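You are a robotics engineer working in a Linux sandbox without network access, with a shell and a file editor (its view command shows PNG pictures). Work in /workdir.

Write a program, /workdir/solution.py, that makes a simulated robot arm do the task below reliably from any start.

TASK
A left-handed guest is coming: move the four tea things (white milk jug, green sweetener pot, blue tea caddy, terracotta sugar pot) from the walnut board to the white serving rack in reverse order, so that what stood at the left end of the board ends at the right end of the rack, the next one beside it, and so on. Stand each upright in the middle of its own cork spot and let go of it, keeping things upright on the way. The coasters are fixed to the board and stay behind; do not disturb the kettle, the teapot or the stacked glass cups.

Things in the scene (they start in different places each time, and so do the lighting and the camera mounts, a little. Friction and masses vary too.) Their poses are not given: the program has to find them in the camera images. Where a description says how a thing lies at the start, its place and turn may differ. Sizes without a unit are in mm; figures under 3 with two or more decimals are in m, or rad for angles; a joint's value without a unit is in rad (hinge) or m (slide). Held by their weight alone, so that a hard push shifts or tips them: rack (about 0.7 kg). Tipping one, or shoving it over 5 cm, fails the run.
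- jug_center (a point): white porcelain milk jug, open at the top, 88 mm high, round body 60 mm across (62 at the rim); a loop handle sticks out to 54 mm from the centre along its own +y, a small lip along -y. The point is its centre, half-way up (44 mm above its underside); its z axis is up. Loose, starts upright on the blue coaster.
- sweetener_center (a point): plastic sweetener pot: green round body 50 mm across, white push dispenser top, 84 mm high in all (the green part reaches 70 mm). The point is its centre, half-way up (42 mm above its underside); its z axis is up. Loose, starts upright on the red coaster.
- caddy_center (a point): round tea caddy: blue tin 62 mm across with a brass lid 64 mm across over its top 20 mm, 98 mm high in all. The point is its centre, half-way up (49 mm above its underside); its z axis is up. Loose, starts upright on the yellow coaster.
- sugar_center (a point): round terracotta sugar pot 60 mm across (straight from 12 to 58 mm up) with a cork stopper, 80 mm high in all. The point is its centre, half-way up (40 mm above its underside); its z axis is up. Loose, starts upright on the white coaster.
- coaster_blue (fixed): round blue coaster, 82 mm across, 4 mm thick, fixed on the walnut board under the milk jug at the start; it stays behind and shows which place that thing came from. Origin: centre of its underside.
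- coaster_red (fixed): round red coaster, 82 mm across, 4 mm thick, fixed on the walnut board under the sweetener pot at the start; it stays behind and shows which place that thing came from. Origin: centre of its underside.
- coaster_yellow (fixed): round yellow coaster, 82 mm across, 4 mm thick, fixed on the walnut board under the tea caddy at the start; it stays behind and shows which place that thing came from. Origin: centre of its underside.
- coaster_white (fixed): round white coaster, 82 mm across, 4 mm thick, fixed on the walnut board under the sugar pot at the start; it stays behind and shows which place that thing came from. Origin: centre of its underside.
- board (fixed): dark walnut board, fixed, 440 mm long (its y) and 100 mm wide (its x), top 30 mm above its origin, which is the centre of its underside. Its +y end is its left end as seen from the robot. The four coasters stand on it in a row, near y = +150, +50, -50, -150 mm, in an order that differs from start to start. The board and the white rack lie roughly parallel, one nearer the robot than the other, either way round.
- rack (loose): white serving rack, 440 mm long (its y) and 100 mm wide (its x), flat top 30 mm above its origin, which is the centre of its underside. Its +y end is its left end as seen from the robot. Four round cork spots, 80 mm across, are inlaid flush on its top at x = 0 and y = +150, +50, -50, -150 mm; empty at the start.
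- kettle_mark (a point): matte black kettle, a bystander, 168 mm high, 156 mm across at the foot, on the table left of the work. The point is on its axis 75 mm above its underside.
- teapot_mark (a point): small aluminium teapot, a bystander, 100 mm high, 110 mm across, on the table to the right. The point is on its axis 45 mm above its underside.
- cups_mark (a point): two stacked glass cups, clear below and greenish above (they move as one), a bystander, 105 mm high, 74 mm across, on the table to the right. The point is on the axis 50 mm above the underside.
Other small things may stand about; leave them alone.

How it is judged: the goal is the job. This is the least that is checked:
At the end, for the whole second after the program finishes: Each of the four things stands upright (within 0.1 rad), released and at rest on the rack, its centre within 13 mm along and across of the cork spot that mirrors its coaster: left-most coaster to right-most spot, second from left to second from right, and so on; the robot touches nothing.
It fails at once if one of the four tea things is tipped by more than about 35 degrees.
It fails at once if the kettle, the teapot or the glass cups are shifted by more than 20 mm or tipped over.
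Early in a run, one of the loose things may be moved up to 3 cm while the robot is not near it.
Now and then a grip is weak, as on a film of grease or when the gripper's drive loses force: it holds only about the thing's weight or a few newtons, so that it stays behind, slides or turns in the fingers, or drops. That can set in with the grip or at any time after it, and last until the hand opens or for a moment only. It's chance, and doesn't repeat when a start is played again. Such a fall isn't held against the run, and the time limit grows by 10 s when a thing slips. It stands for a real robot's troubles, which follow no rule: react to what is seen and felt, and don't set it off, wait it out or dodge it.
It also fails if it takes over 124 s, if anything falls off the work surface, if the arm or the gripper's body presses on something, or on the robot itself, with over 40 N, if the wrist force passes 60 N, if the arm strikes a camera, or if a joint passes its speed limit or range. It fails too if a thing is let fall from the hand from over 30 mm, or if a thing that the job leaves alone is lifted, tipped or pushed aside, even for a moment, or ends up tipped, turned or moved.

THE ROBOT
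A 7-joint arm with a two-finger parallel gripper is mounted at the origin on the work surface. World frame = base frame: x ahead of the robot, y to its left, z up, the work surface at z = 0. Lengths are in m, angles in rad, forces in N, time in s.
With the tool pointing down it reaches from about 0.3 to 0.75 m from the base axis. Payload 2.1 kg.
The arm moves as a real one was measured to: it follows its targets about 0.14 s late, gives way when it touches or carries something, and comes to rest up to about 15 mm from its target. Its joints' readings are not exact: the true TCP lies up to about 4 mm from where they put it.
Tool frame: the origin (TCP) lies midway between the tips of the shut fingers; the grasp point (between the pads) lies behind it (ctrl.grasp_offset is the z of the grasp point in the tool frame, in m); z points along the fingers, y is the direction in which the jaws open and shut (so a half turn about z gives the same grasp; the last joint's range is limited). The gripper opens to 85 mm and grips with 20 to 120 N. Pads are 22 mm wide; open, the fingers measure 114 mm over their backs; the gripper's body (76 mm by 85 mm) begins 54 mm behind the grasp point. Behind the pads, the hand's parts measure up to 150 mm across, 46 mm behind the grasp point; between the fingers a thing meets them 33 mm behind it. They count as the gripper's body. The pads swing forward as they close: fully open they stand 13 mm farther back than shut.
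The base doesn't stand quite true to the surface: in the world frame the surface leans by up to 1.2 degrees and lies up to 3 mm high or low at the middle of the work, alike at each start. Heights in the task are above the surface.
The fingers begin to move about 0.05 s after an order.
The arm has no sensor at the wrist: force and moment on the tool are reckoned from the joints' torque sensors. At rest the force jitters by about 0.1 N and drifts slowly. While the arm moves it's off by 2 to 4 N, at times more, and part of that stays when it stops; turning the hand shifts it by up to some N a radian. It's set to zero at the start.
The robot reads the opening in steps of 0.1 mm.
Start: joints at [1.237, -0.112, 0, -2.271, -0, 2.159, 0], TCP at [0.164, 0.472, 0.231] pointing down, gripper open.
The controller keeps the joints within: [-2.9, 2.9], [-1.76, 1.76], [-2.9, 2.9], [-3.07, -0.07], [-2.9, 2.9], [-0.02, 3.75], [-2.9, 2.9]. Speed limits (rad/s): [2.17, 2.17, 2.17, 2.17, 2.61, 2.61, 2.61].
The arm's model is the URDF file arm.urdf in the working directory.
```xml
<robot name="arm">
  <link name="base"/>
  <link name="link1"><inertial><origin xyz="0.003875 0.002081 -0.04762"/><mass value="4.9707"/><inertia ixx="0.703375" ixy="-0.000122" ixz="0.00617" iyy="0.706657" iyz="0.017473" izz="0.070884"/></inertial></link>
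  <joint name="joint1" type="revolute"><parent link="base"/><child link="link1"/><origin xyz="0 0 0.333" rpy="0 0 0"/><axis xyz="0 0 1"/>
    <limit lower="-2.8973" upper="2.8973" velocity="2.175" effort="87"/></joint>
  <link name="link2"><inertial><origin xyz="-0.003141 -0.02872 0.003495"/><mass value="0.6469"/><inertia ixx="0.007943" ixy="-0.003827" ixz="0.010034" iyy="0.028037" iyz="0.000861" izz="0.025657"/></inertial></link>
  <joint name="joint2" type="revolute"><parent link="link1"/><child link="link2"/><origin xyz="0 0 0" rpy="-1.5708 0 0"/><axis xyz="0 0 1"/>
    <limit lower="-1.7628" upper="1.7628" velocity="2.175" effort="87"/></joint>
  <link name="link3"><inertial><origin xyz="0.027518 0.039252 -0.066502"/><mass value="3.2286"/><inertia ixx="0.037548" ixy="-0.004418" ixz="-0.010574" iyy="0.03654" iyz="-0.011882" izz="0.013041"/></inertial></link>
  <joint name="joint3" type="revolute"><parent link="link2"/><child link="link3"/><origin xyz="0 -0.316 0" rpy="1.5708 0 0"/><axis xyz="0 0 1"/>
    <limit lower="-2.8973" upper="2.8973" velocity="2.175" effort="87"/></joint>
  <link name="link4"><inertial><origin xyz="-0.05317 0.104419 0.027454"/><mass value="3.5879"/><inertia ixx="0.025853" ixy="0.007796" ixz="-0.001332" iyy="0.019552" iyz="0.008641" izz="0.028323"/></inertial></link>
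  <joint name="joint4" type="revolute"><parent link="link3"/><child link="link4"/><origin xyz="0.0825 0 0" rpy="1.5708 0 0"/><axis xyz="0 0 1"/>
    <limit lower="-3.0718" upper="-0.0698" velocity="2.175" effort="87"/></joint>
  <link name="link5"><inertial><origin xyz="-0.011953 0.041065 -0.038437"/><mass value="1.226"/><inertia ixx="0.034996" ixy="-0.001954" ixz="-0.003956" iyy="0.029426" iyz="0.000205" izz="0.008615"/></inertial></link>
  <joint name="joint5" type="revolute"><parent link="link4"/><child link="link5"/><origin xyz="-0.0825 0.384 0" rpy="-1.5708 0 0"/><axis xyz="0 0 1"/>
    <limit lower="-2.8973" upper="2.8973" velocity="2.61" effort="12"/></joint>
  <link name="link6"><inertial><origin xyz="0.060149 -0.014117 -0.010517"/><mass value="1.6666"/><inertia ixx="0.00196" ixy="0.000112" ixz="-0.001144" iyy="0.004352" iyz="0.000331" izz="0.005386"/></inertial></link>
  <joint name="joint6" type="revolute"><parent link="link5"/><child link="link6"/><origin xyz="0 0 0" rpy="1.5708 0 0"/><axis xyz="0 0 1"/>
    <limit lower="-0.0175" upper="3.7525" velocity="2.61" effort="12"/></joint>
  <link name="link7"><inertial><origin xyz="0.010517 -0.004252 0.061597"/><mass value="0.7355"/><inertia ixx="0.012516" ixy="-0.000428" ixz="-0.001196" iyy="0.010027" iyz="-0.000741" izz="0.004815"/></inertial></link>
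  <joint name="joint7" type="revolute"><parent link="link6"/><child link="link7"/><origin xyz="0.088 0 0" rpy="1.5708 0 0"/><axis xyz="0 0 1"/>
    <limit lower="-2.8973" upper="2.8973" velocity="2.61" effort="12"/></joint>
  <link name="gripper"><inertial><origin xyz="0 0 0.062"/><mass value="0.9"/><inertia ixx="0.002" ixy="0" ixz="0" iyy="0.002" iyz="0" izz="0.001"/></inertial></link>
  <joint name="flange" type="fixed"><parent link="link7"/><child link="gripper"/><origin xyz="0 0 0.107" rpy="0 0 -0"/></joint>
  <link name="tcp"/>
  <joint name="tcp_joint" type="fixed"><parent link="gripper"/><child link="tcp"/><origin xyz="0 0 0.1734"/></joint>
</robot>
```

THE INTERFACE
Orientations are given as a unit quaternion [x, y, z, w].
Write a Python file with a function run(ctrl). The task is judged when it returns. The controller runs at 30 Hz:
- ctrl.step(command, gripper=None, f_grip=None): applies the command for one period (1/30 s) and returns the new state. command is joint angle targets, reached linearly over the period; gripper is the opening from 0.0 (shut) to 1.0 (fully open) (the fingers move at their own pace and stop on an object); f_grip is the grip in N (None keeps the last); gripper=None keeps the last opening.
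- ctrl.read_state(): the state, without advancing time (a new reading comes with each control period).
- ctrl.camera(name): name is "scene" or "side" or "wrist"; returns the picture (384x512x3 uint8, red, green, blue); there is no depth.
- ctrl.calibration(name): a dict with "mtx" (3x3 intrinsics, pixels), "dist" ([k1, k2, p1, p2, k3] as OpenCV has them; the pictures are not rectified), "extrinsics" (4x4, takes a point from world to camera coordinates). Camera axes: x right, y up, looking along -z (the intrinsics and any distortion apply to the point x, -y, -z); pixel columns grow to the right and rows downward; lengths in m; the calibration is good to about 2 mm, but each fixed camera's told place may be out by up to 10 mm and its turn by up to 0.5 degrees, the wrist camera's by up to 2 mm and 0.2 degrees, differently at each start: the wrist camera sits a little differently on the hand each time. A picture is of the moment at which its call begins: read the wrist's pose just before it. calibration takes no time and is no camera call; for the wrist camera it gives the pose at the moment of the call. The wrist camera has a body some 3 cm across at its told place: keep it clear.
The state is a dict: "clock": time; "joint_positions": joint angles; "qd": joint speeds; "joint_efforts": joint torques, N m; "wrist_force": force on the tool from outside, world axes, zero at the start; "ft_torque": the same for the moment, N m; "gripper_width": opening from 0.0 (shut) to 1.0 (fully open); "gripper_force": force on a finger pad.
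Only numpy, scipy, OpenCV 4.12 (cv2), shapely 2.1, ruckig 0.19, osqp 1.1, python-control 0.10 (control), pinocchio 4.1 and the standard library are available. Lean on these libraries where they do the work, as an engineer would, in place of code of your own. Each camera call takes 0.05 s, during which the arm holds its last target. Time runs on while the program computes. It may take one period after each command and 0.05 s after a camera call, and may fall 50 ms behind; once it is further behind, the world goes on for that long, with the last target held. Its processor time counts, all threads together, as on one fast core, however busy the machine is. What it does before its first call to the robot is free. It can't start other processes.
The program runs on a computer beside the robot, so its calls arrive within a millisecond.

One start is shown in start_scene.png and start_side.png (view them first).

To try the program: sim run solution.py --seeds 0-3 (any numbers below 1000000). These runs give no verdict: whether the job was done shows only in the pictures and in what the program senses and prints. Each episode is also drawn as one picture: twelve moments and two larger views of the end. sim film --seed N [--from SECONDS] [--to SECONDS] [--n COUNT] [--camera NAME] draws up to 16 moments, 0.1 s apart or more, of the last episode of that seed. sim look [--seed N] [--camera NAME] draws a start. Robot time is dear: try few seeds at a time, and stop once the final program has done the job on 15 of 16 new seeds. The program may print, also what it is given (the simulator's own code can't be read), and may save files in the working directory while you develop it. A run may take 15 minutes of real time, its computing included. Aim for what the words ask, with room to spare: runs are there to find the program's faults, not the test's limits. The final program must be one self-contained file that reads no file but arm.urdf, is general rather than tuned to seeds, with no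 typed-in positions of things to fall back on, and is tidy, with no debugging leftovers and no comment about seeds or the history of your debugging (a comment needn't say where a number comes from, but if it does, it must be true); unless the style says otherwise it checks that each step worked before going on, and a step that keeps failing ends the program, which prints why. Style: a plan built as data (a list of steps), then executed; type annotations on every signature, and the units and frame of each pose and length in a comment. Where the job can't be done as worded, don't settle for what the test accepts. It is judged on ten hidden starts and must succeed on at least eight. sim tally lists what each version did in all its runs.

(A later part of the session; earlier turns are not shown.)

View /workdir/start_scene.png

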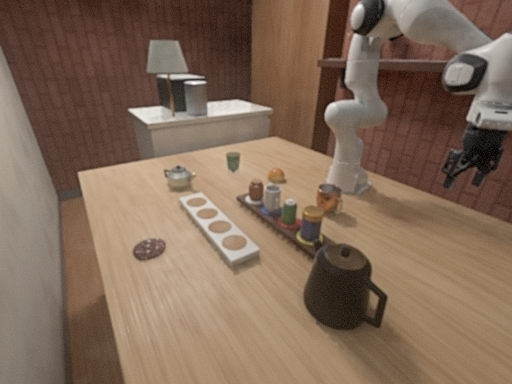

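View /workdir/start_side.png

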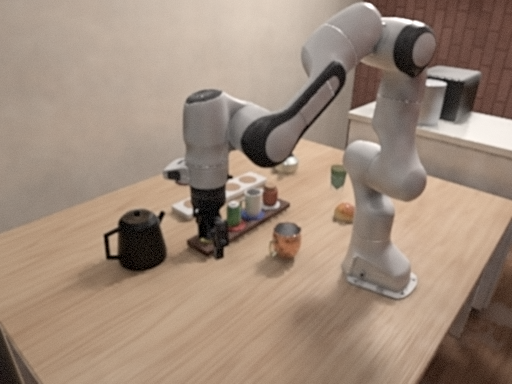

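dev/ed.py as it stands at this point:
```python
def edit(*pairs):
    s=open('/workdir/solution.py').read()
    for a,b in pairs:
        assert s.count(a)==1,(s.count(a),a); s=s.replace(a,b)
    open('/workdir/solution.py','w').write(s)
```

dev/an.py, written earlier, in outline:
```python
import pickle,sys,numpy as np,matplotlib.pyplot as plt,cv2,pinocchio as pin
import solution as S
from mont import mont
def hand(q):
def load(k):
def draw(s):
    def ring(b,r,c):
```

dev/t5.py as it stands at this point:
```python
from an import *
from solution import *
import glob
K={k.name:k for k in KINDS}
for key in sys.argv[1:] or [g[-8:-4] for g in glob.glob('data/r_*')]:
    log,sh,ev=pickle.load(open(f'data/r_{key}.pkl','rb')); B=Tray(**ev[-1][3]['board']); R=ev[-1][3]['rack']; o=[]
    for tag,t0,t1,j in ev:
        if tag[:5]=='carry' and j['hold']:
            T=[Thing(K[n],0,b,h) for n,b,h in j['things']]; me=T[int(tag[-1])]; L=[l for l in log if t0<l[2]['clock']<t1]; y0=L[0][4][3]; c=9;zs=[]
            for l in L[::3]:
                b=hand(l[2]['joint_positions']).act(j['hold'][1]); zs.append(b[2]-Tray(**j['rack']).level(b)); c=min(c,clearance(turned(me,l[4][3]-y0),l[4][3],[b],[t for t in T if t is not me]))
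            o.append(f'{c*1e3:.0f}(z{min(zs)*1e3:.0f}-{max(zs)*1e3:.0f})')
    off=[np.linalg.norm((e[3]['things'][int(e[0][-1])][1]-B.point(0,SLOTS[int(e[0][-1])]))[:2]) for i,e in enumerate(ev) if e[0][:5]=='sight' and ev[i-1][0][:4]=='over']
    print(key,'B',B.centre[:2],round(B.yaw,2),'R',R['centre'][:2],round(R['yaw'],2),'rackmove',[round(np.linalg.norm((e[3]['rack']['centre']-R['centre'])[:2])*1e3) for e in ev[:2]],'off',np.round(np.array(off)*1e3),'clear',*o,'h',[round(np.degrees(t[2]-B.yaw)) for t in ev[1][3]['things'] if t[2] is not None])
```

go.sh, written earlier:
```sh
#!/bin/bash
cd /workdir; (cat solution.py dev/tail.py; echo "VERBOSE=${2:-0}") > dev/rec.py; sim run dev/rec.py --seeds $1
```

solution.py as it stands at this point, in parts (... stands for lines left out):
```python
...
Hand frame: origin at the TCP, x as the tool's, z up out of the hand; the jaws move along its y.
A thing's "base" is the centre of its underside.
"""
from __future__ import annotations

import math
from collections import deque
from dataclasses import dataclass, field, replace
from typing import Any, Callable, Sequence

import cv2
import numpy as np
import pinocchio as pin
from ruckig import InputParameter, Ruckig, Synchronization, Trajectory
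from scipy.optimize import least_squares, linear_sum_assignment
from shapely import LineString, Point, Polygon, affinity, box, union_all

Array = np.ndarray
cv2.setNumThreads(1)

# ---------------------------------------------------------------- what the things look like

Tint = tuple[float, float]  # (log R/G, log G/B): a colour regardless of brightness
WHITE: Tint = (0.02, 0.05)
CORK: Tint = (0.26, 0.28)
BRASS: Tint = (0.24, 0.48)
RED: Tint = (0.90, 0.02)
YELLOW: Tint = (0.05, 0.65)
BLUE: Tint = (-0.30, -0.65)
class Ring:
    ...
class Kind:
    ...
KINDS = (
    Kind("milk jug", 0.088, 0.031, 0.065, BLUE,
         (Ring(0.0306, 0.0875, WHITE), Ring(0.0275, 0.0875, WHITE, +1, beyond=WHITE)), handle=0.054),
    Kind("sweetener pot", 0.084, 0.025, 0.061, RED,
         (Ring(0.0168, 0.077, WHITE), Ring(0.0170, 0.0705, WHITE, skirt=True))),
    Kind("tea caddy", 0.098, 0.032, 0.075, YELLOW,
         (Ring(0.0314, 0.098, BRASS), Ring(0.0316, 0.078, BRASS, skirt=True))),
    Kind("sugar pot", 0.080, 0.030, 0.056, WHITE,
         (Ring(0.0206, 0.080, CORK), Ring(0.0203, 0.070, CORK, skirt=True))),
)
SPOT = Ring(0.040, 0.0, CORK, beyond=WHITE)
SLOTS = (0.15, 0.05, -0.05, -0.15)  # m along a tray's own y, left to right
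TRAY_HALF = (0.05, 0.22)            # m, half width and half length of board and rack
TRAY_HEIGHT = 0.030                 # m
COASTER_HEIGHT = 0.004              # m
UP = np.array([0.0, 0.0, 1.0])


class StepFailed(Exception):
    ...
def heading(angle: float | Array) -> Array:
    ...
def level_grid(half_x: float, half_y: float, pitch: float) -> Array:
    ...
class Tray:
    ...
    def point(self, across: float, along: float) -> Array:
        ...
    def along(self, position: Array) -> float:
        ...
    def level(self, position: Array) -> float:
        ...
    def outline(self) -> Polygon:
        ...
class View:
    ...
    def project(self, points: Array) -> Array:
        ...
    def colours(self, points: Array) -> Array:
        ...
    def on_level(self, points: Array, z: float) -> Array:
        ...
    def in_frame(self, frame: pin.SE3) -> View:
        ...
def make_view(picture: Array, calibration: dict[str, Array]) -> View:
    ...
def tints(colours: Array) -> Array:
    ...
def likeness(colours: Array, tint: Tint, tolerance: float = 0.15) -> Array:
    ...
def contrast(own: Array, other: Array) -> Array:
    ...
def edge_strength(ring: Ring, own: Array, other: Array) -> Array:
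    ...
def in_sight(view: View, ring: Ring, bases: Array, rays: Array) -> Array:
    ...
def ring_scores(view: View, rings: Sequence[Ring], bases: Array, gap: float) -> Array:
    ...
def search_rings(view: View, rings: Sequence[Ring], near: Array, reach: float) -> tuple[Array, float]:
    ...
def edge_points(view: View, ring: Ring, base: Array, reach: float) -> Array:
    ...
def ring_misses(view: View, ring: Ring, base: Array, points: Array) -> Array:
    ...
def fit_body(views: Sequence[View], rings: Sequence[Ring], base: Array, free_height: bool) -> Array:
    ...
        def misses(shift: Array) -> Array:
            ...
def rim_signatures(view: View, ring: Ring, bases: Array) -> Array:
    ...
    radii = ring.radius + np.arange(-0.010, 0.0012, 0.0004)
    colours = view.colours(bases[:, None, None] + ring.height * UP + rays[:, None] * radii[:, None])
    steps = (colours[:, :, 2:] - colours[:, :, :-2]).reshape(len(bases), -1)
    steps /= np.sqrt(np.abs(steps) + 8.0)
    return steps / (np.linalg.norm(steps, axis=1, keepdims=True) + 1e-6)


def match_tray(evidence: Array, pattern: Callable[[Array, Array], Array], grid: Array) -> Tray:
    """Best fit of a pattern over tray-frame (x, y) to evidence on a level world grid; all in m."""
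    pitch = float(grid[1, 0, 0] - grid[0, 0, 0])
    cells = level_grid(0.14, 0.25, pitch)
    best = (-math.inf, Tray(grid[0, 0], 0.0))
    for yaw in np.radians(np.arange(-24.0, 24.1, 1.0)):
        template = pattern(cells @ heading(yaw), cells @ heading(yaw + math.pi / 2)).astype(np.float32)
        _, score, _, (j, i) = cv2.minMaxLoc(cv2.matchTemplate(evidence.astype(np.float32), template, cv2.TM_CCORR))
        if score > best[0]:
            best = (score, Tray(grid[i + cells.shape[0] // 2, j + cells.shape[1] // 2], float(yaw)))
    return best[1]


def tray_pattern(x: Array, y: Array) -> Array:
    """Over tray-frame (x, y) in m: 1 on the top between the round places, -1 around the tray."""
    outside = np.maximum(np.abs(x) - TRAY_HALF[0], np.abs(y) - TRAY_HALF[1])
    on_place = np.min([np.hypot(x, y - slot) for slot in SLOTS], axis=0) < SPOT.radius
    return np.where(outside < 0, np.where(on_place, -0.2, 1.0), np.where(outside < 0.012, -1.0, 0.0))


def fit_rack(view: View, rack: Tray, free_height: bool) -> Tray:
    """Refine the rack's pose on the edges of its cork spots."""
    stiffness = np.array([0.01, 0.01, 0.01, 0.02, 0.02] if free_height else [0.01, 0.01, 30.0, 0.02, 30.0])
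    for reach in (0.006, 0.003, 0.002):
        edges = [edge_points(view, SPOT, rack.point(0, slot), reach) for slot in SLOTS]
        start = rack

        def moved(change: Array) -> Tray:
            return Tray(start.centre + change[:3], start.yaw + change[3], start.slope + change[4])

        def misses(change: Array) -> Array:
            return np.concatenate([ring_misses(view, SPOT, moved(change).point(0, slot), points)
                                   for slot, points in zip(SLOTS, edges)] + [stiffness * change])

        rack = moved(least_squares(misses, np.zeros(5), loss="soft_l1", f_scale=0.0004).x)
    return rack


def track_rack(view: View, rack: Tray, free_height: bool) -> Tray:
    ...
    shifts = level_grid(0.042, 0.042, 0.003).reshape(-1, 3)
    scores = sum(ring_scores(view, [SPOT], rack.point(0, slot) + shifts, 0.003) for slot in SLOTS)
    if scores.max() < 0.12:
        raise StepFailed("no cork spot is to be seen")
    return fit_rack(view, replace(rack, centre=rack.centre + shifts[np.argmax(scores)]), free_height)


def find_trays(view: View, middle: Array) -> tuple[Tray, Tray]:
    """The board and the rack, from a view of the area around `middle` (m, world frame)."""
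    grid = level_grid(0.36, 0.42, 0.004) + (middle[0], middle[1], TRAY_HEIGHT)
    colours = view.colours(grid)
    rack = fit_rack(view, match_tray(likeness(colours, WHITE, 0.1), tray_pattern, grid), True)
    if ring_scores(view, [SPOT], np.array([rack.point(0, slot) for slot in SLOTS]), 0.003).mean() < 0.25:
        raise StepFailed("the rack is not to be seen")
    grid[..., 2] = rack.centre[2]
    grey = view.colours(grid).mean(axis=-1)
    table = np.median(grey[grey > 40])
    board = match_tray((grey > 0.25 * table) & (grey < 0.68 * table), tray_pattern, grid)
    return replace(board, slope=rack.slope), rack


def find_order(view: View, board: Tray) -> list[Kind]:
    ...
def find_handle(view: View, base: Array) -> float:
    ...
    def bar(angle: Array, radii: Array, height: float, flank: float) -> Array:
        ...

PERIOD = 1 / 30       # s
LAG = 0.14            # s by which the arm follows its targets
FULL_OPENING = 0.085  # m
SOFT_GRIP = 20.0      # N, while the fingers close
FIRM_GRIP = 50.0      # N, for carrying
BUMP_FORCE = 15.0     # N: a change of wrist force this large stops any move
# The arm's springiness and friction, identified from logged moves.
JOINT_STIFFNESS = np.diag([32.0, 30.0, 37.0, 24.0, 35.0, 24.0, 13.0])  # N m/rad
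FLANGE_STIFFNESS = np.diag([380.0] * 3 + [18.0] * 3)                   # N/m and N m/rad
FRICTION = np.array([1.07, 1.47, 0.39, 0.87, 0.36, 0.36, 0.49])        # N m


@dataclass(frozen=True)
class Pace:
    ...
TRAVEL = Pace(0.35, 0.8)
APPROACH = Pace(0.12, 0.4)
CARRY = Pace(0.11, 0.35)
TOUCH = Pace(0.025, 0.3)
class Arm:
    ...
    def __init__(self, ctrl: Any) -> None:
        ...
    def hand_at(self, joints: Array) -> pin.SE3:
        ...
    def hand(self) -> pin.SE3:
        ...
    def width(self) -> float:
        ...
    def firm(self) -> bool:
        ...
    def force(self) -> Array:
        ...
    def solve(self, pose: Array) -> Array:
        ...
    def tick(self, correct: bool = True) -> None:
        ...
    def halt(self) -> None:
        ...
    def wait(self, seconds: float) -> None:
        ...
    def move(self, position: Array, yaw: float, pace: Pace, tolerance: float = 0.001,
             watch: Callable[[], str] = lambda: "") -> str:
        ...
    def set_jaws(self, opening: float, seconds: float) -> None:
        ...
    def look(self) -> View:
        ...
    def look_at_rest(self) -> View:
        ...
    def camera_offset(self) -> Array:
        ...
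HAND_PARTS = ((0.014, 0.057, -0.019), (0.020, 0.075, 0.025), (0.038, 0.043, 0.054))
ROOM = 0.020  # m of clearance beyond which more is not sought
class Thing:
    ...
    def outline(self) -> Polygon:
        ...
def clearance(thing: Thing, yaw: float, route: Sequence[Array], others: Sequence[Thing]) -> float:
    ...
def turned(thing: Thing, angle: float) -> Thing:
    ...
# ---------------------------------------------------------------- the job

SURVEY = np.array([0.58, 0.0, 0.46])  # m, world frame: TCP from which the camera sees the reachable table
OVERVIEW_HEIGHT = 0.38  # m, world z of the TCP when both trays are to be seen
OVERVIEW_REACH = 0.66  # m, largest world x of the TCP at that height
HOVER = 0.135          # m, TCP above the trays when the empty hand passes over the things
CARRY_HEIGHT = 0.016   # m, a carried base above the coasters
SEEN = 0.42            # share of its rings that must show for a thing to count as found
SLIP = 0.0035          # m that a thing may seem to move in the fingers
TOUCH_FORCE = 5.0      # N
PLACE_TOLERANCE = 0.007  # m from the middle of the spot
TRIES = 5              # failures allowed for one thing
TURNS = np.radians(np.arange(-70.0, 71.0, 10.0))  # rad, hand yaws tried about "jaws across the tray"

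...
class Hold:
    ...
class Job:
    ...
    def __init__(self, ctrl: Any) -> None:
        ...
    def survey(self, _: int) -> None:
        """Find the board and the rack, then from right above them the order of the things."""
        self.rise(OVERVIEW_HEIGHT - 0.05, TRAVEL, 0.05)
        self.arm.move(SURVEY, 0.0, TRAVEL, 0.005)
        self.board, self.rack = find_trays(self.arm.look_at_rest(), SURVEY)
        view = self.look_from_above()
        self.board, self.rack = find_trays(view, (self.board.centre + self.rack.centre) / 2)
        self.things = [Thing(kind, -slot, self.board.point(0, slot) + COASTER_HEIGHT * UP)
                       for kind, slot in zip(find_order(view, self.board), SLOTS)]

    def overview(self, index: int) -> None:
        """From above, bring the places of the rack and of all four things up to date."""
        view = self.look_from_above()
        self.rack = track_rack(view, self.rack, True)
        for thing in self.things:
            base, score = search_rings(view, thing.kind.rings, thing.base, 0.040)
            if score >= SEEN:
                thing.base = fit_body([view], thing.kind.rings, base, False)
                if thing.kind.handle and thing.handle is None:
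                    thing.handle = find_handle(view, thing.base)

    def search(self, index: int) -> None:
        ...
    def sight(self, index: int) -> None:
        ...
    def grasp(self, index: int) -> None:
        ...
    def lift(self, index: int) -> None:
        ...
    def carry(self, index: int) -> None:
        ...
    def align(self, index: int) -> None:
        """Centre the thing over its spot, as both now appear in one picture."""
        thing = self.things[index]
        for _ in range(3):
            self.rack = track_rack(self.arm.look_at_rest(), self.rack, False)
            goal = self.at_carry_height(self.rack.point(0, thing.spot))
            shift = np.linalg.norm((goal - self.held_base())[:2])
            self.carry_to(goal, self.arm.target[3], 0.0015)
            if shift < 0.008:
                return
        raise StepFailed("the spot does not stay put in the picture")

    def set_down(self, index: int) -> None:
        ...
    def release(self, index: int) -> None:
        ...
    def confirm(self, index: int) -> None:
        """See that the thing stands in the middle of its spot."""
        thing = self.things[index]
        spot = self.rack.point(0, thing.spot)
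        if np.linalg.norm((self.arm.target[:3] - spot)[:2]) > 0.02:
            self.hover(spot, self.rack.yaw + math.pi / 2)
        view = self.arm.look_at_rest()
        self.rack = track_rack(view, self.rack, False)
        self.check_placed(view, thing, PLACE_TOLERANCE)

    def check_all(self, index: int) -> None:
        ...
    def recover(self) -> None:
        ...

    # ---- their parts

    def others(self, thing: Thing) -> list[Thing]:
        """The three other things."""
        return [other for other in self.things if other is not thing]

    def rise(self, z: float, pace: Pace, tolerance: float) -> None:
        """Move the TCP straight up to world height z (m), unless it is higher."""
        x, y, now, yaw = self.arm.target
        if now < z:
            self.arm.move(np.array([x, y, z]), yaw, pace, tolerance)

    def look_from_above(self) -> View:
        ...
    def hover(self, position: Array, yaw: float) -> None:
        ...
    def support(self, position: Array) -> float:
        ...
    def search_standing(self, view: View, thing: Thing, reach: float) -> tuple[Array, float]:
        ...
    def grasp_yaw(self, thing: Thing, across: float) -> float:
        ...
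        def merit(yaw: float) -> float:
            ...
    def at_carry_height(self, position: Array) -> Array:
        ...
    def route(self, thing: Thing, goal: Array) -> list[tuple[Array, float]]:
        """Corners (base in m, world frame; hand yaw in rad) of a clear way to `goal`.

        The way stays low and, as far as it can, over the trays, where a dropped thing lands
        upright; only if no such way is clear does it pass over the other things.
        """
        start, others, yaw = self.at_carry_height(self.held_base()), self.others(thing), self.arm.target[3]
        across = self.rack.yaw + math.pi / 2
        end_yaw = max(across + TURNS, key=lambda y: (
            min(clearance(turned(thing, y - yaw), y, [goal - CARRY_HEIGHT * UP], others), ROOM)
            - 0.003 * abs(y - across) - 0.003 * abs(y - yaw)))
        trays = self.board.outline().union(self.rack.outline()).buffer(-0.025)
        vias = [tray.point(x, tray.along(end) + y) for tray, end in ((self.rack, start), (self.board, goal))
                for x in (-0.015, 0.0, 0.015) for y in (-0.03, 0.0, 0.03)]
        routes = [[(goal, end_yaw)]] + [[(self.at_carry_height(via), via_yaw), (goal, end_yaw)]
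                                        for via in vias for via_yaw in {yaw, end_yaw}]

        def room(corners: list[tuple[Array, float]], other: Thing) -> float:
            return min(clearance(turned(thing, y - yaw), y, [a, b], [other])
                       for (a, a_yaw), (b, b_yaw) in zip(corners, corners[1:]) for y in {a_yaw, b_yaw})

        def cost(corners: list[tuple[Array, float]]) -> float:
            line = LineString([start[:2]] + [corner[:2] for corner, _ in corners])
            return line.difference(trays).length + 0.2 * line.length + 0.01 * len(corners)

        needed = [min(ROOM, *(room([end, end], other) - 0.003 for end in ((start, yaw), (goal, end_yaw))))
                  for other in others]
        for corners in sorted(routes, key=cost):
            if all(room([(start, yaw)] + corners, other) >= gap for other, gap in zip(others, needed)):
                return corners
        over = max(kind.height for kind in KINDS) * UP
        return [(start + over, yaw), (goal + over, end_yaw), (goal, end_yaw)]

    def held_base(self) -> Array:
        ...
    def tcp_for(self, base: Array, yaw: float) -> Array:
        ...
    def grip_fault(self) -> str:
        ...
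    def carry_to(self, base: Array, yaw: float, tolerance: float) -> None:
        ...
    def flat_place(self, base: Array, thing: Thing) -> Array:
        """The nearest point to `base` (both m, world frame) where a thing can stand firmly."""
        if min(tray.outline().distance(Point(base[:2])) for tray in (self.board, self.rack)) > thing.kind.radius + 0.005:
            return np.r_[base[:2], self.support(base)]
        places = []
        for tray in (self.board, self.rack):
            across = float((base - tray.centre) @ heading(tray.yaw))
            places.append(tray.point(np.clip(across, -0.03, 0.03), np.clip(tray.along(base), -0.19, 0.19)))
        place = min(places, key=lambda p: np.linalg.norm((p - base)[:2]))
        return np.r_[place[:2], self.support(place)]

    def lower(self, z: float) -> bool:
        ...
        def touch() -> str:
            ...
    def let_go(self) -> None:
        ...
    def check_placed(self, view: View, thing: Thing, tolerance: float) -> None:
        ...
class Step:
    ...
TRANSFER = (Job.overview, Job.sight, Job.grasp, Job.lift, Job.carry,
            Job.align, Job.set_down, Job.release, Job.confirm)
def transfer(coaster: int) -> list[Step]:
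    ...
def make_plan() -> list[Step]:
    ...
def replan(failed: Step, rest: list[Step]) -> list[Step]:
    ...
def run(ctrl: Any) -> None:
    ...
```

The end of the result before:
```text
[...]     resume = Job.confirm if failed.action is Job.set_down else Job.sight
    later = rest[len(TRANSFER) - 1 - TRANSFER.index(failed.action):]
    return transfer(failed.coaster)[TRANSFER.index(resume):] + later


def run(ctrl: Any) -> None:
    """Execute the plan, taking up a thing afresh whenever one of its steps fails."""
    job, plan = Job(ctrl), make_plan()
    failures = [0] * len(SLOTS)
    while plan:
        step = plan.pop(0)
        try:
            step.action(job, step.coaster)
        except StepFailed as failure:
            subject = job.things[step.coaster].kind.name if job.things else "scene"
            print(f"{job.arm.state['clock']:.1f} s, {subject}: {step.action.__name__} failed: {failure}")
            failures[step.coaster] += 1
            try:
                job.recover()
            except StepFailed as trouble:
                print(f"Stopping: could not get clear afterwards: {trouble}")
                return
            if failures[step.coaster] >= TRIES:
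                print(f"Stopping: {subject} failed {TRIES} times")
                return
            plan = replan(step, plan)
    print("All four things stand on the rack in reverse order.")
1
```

```bash
cd /workdir/dev; python3 - <<'E'
from ed import edit
s=open('../solution.py').read()
def between(a,b): i=s.index(a); return s[i:s.index(b,i)]
edit(
("dataclass, field, replace","dataclass, replace"),
("# The arm's springiness and friction, identified from logged moves.","# The arm's approximate springiness and friction."),
(between("def fit_rack(","def find_trays("),'''def fit_tray(view: View, tray: Tray, places: Sequence[Ring], free_height: bool) -> Tray:
    """Refine a tray's pose on the edges of its four round places, given left to right."""
    stiffness = np.array([0.01, 0.01, 0.01, 0.02, 0.02] if free_height else [0.01, 0.01, 30.0, 0.02, 30.0])
    for reach in (0.006, 0.003, 0.002):
        edges = [(ring, slot, edge_points(view, ring, tray.point(0, slot), reach))
                 for ring, slot in zip(places, SLOTS)]
        start = tray

        def moved(change: Array) -> Tray:
            return Tray(start.centre + change[:3], start.yaw + change[3], start.slope + change[4])

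        def misses(change: Array) -> Array:
            return np.concatenate([ring_misses(view, ring, moved(change).point(0, slot), points)
                                   for ring, slot, points in edges] + [stiffness * change])

        tray = moved(least_squares(misses, np.zeros(5), loss="soft_l1", f_scale=0.0004).x)
    return tray


def track_tray(view: View, tray: Tray, places: Sequence[Ring], free_height: bool) -> Tray:
    """Find a tray again by its round places, allowing for a shift of some centimetres."""
    shifts = level_grid(0.042, 0.042, 0.003).reshape(-1, 3)
    scores = sum(ring_scores(view, [ring], tray.point(0, slot) + shifts, 0.003) for ring, slot in zip(places, SLOTS))
    if scores.max() < 0.12:
        raise StepFailed("none of the tray's round places is to be seen")
    return fit_tray(view, replace(tray, centre=tray.centre + shifts[np.argmax(scores)]), places, free_height)


'''),
("fit_rack(view, match_tray(likeness(colours, WHITE, 0.1), tray_pattern, grid), True)","fit_tray(view, match_tray(likeness(colours, WHITE, 0.1), grid), SPOTS, True)"),
("(grey < 0.68 * table), tray_pattern, grid)","(grey < 0.68 * table), grid)"),
('''def match_tray(evidence: Array, pattern: Callable[[Array, Array], Array], grid: Array) -> Tray:
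    """Best fit of a pattern over tray-frame (x, y) to evidence on a level world grid; all in m."""''','''def match_tray(evidence: Array, grid: Array) -> Tray:
    """The tray that best fits evidence of its top (0..1) sampled on a level grid (m, world frame)."""'''),
("template = pattern(cells","template = tray_pattern(cells"),
("SLOTS = (0.15","SPOTS = (SPOT,) * 4\nCOASTER_RADIUS = 0.041              # m\nSLOTS = (0.15"),
(between("        self.things = [Thing(kind, -slot","    def overview"),'''        order = find_order(view, self.board)
        coasters = [Ring(COASTER_RADIUS, COASTER_HEIGHT, kind.coaster) for kind in order]
        self.board = track_tray(view, self.board, coasters, False)
        self.things = [Thing(kind, -slot, self.board.point(0, slot) + COASTER_HEIGHT * UP)
                       for kind, slot in zip(order, SLOTS)]

'''),
("track_rack(view, self.rack, True)","track_tray(view, self.rack, SPOTS, True)"),
("track_rack(view, self.rack, False)","track_tray(view, self.rack, SPOTS, False)"),
("track_rack(self.arm.look_at_rest(), self.rack, False)","track_tray(self.arm.look_at_rest(), self.rack, SPOTS, False)"),
(between("        needed = [min(ROOM","        over = max"),'''        at_ends = [min(room([end, end], other) for end in ((start, yaw), (goal, end_yaw))) for other in others]
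        for wanted in (ROOM, ROOM / 2):
            for corners in sorted(routes, key=cost):
                if all(room([(start, yaw)] + corners, other) >= min(wanted, gap - 0.003)
                       for other, gap in zip(others, at_ends)):
                    return corners
'''),
('''        if min(tray.outline().distance(Point(base[:2])) for tray in (self.board, self.rack)) > thing.kind.radius + 0.005:
''','''        if self.trays().distance(Point(base[:2])) > thing.kind.radius + 0.005:
'''),
("self.board.outline().union(self.rack.outline()).buffer(-0.025)","self.trays().buffer(-0.025)"),
('''    def rise(self''','''    def trays(self) -> Geometry:
        """What the board and the rack cover in world x, y (m)."""
        return self.board.outline().union(self.rack.outline())

    def rise(self'''),
("import LineString,","import Geometry, LineString,"),
('''SEEN = 0.42            # share of its rings that must show for a thing to count as found''','''SEEN = 0.42            # score (0..1) from which a thing counts as found'''),
)
E
cat > t6.py <<'E'
from an import *
from solution import *
import glob
for key in [g[-8:-4] for g in glob.glob('data/r_*')]:
    log,sh,ev=load(key); s=[s for s in sh if s['tag']=='survey0'][-1]; v=make_view(s['img'],s['cal'])
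    b,r=find_trays(v,np.array([.56,0,0])); o=find_order(v,b); b2=track_tray(v,b,[Ring(.041,.004,k.coaster) for k in o],False)
    T=ev[1][3]['things']
    print(key,[k.name for k in o]==[t[0] for t in T],b2.centre-b.centre,round(b2.yaw-b.yaw,3),[round(1e3*np.linalg.norm((t[1]-b2.point(0,y))[:2])) for t,y in zip(T,SLOTS)])
E
cd ..; python3 dev/t6.py; awk 'length>120' solution.py
```

```text
5b13 True [-0.0062 -0.0001 -0.    ] 0.03 [7, 1, 3, 5]
6230 True [0.0025 0.0039 0.    ] 0.019 [3, 1, 3, 30]
07f5 True [-0.0023 -0.0007  0.    ] 0.025 [2, 2, 2, 7]
4556 True [-0.0021 -0.0002 -0.    ] -0.021 [3, 2, 4, 0]
e3e4 True [-0.0025  0.0026  0.    ] 0.006 [2, 0, 1, 4]
10aa True [-0.0034 -0.016  -0.    ] -0.044 [4, 3, 2, 4]
619e True [ 0.0015 -0.0009  0.    ] 0.004 [4, 4, 3, 6]
de1e True [0.003 0.004 0.   ] -0.01 [2, 3, 2, 5]
9c1a True [-0.0001  0.0012  0.    ] -0.012 [5, 5, 3, 4]
8710 True [0.0052 0.0013 0.    ] 0.017 [2, 4, 4, 5]
```

```bash
cd /workdir; (cat solution.py dev/tail.py dev/inj.py; echo "VERBOSE=0; INJ={'carry3':-0.03,'carry2':-0.035,'lift1':0.3}") > dev/rec_inj.py; sim run dev/rec_inj.py --seeds 1; dev/go.sh 11-13; python3 dev/t5.py | tail -14
```

```text
seed 1: ran (109.01 s, 1.72 s of it while the program computed)
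  peaks (forces smoothed over 0.04 s; joint_speed as a share of its limit): {'wrist_N': 10.06, 'joint_speed': 0.54}
  printed:
    INJECT carry3 12.68 [ 0.6254 -0.1895  0.0518] 0.039
    12.8 s, tea caddy: carry failed: it moved 35 mm in the fingers
    19.0 s, tea caddy: grasp failed: the grip is only 12 N
    tea caddy: 1.7 mm from the middle of its spot
    INJECT carry2 43.81 [ 0.6167 -0.0978  0.0513] 0.037
    44.0 s, sugar pot: carry failed: it moved 28 mm in the fingers
    sugar pot: 1.7 mm from the middle of its spot
    INJECT lift1 65.21 [ 0.5242 -0.008   0.0329] 0.0
    65.4 s, milk jug: lift failed: it moved 9 mm in the fingers
    milk jug: 0.2 mm from the middle of its spot
    88.4 s, sweetener pot: lift failed: the grip fell to 13 N
    sweetener pot: 0.6 mm from the middle of its spot
    sweetener pot: 0.9 mm from the middle of its spot
    milk jug: 1.3 mm from the middle of its spot
    sugar pot: 1.9 mm from the middle of its spot
    tea caddy: 1.5 mm from the middle of its spot
    All four things stand on the rack in reverse order.
    key 5b13 end 106.8833
seed 1 drawn, picture: /workdir/pics/film_20_1.png
1 run
seed 11: ran (71.6 s, 1.57 s of it while the program computed)
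  peaks (forces smoothed over 0.04 s; joint_speed as a share of its limit): {'wrist_N': 9.53, 'joint_speed': 0.56}
  printed:
    sweetener pot: 1.3 mm from the middle of its spot
    tea caddy: 2.4 mm from the middle of its spot
    milk jug: 1.6 mm from the middle of its spot
    sugar pot: 0.9 mm from the middle of its spot
    sugar pot: 0.4 mm from the middle of its spot
    milk jug: 1.6 mm from the middle of its spot
    tea caddy: 2.2 mm from the middle of its spot
    sweetener pot: 1.3 mm from the middle of its spot
    All four things stand on the rack in reverse order.
    key aca1 end 69.5917
seed 12: ran (68.48 s, 1.57 s of it while the program computed)
  peaks (forces smoothed over 0.04 s; joint_speed as a share of its limit): {'wrist_N': 5.97, 'joint_speed': 0.57}
  printed:
    sugar pot: 1.7 mm from the middle of its spot
    tea caddy: 2.1 mm from the middle of its spot
    sweetener pot: 1.4 mm from the middle of its spot
    milk jug: 2.8 mm from the middle of its spot
    milk jug: 2.3 mm from the middle of its spot
    sweetener pot: 1.4 mm from the middle of its spot
    tea caddy: 3.2 mm from the middle of its spot
    sugar pot: 1.5 mm from the middle of its spot
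    All four things stand on the rack in reverse order.
    key b5c5 end 66.4917
seed 13: ran (14.07 s, 1.57 s of it while the program computed)
  peaks (forces smoothed over 0.04 s; joint_speed as a share of its limit): {'wrist_N': 2.79, 'joint_speed': 0.53}
  printed:
    7.4 s, milk jug: sight failed: it is not standing where it was last seen
    9.9 s, milk jug: search failed: it is not to be seen standing anywhere near
    10.6 s, milk jug: search failed: it is not to be seen standing anywhere near
    11.3 s, milk jug: search failed: it is not to be seen standing anywhere near
    12.1 s, milk jug: search failed: it is not to be seen standing anywhere near
    Stopping: milk jug failed 5 times
    key e171 end 12.7667
seed 11 drawn, picture: /workdir/pics/film_23_11.png
seed 12 drawn, picture: /workdir/pics/film_23_12.png
seed 13 drawn, picture: /workdir/pics/film_23_13.png
3 run
5b13 B [ 0.526 -0.06 ] 0.08 R [ 0.7346 -0.022 ] -0.01 rackmove [25, 0] off [7. 1. 2. 7.] clear 27(z16-23) 61(z17-24) 28(z17-23) 47(z17-23) 23(z18-23) 37(z19-23) h [111]
b5c5 B [ 0.4215 -0.0012] -0.05 R [0.6084 0.0863] -0.07 rackmove [16, 0] off [4. 3. 4. 5.] clear 29(z18-22) 42(z18-23) 32(z18-23) 24(z18-24) h [101]
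aca1 B [ 0.696  -0.0671] -0.09 R [0.5044 0.008 ] -0.07 rackmove [27, 27] off [6. 4. 6. 2.] clear 35(z16-22) 25(z16-21) 16(z17-20) 35(z18-23) h [73]
6230 B [0.494 0.004] 0.02 R [0.6775 0.0047] -0.06 rackmove [23, 23] off [10.  7.  9.  9.] clear 40(z17-23) 45(z19-23) 40(z18-23) 22(z18-23) h []
07f5 B [0.4914 0.0768] 0.03 R [0.698  0.0047] 0.09 rackmove [0, 0] off [ 4.  8.  8. 10.] clear 38(z18-23) 42(z18-23) 30(z17-22) 18(z18-24) h [70]
4556 B [ 0.4889 -0.0347] -0.03 R [0.6519 0.0146] 0.07 rackmove [16, 16] off [7. 4. 3. 4.] clear 25(z17-22) 80(z18-23) 7(z18-23) 24(z18-24) 24(z18-23) 33(z18-23) 66(z18-23) 38(z19-23) h [88]
e3e4 B [0.6287 0.135 ] 0.05 R [0.4926 0.016 ] -0.02 rackmove [0, 0] off [3. 2. 3. 4.] clear 26(z16-23) 34(z17-23) 43(z15-21) 32(z16-23) 33(z18-22) 37(z18-23) 19(z16-24) h [103]
10aa B [ 0.4248 -0.093 ] -0.02 R [0.5679 0.0093] -0.08 rackmove [28, 28] off [20. 24. 19. 23.] clear 20(z18-23) 34(z18-23) 30(z18-23) 40(z18-22) h [67]
619e B [ 0.6721 -0.1057] -0.07 R [ 0.4914 -0.1148] 0.07 rackmove [21, 21] off [0. 2. 4. 6.] clear 25(z15-21) 20(z15-22) 35(z18-22) 43(z17-23) h [100]
de1e B [ 0.666 -0.116] -0.07 R [ 0.5502 -0.0535] -0.09 rackmove [18, 0] off [11.  5.  6.  5.] clear 15(z12-26) 12(z14-24) 18(z17-21) 25(z12-25) h []
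e171 B [0.5322 0.0593] 0.01 R [0.6782 0.1105] -0.09 rackmove [0, 0] off [0.] clear h []
9c1a B [ 0.55  -0.047] 0.0 R [ 0.4438 -0.0002] -0.03 rackmove [24, 24] off [4. 2. 8. 3.] clear 37(z15-22) 25(z16-22) 25(z16-22) 22(z21-120) h [86]
8710 B [0.61 0.08] -0.07 R [0.4451 0.0693] -0.06 rackmove [20, 20] off [3. 3. 4. 2.] clear 17(z16-22) 39(z16-22) 34(z16-21) 31(z17-22) h []
```

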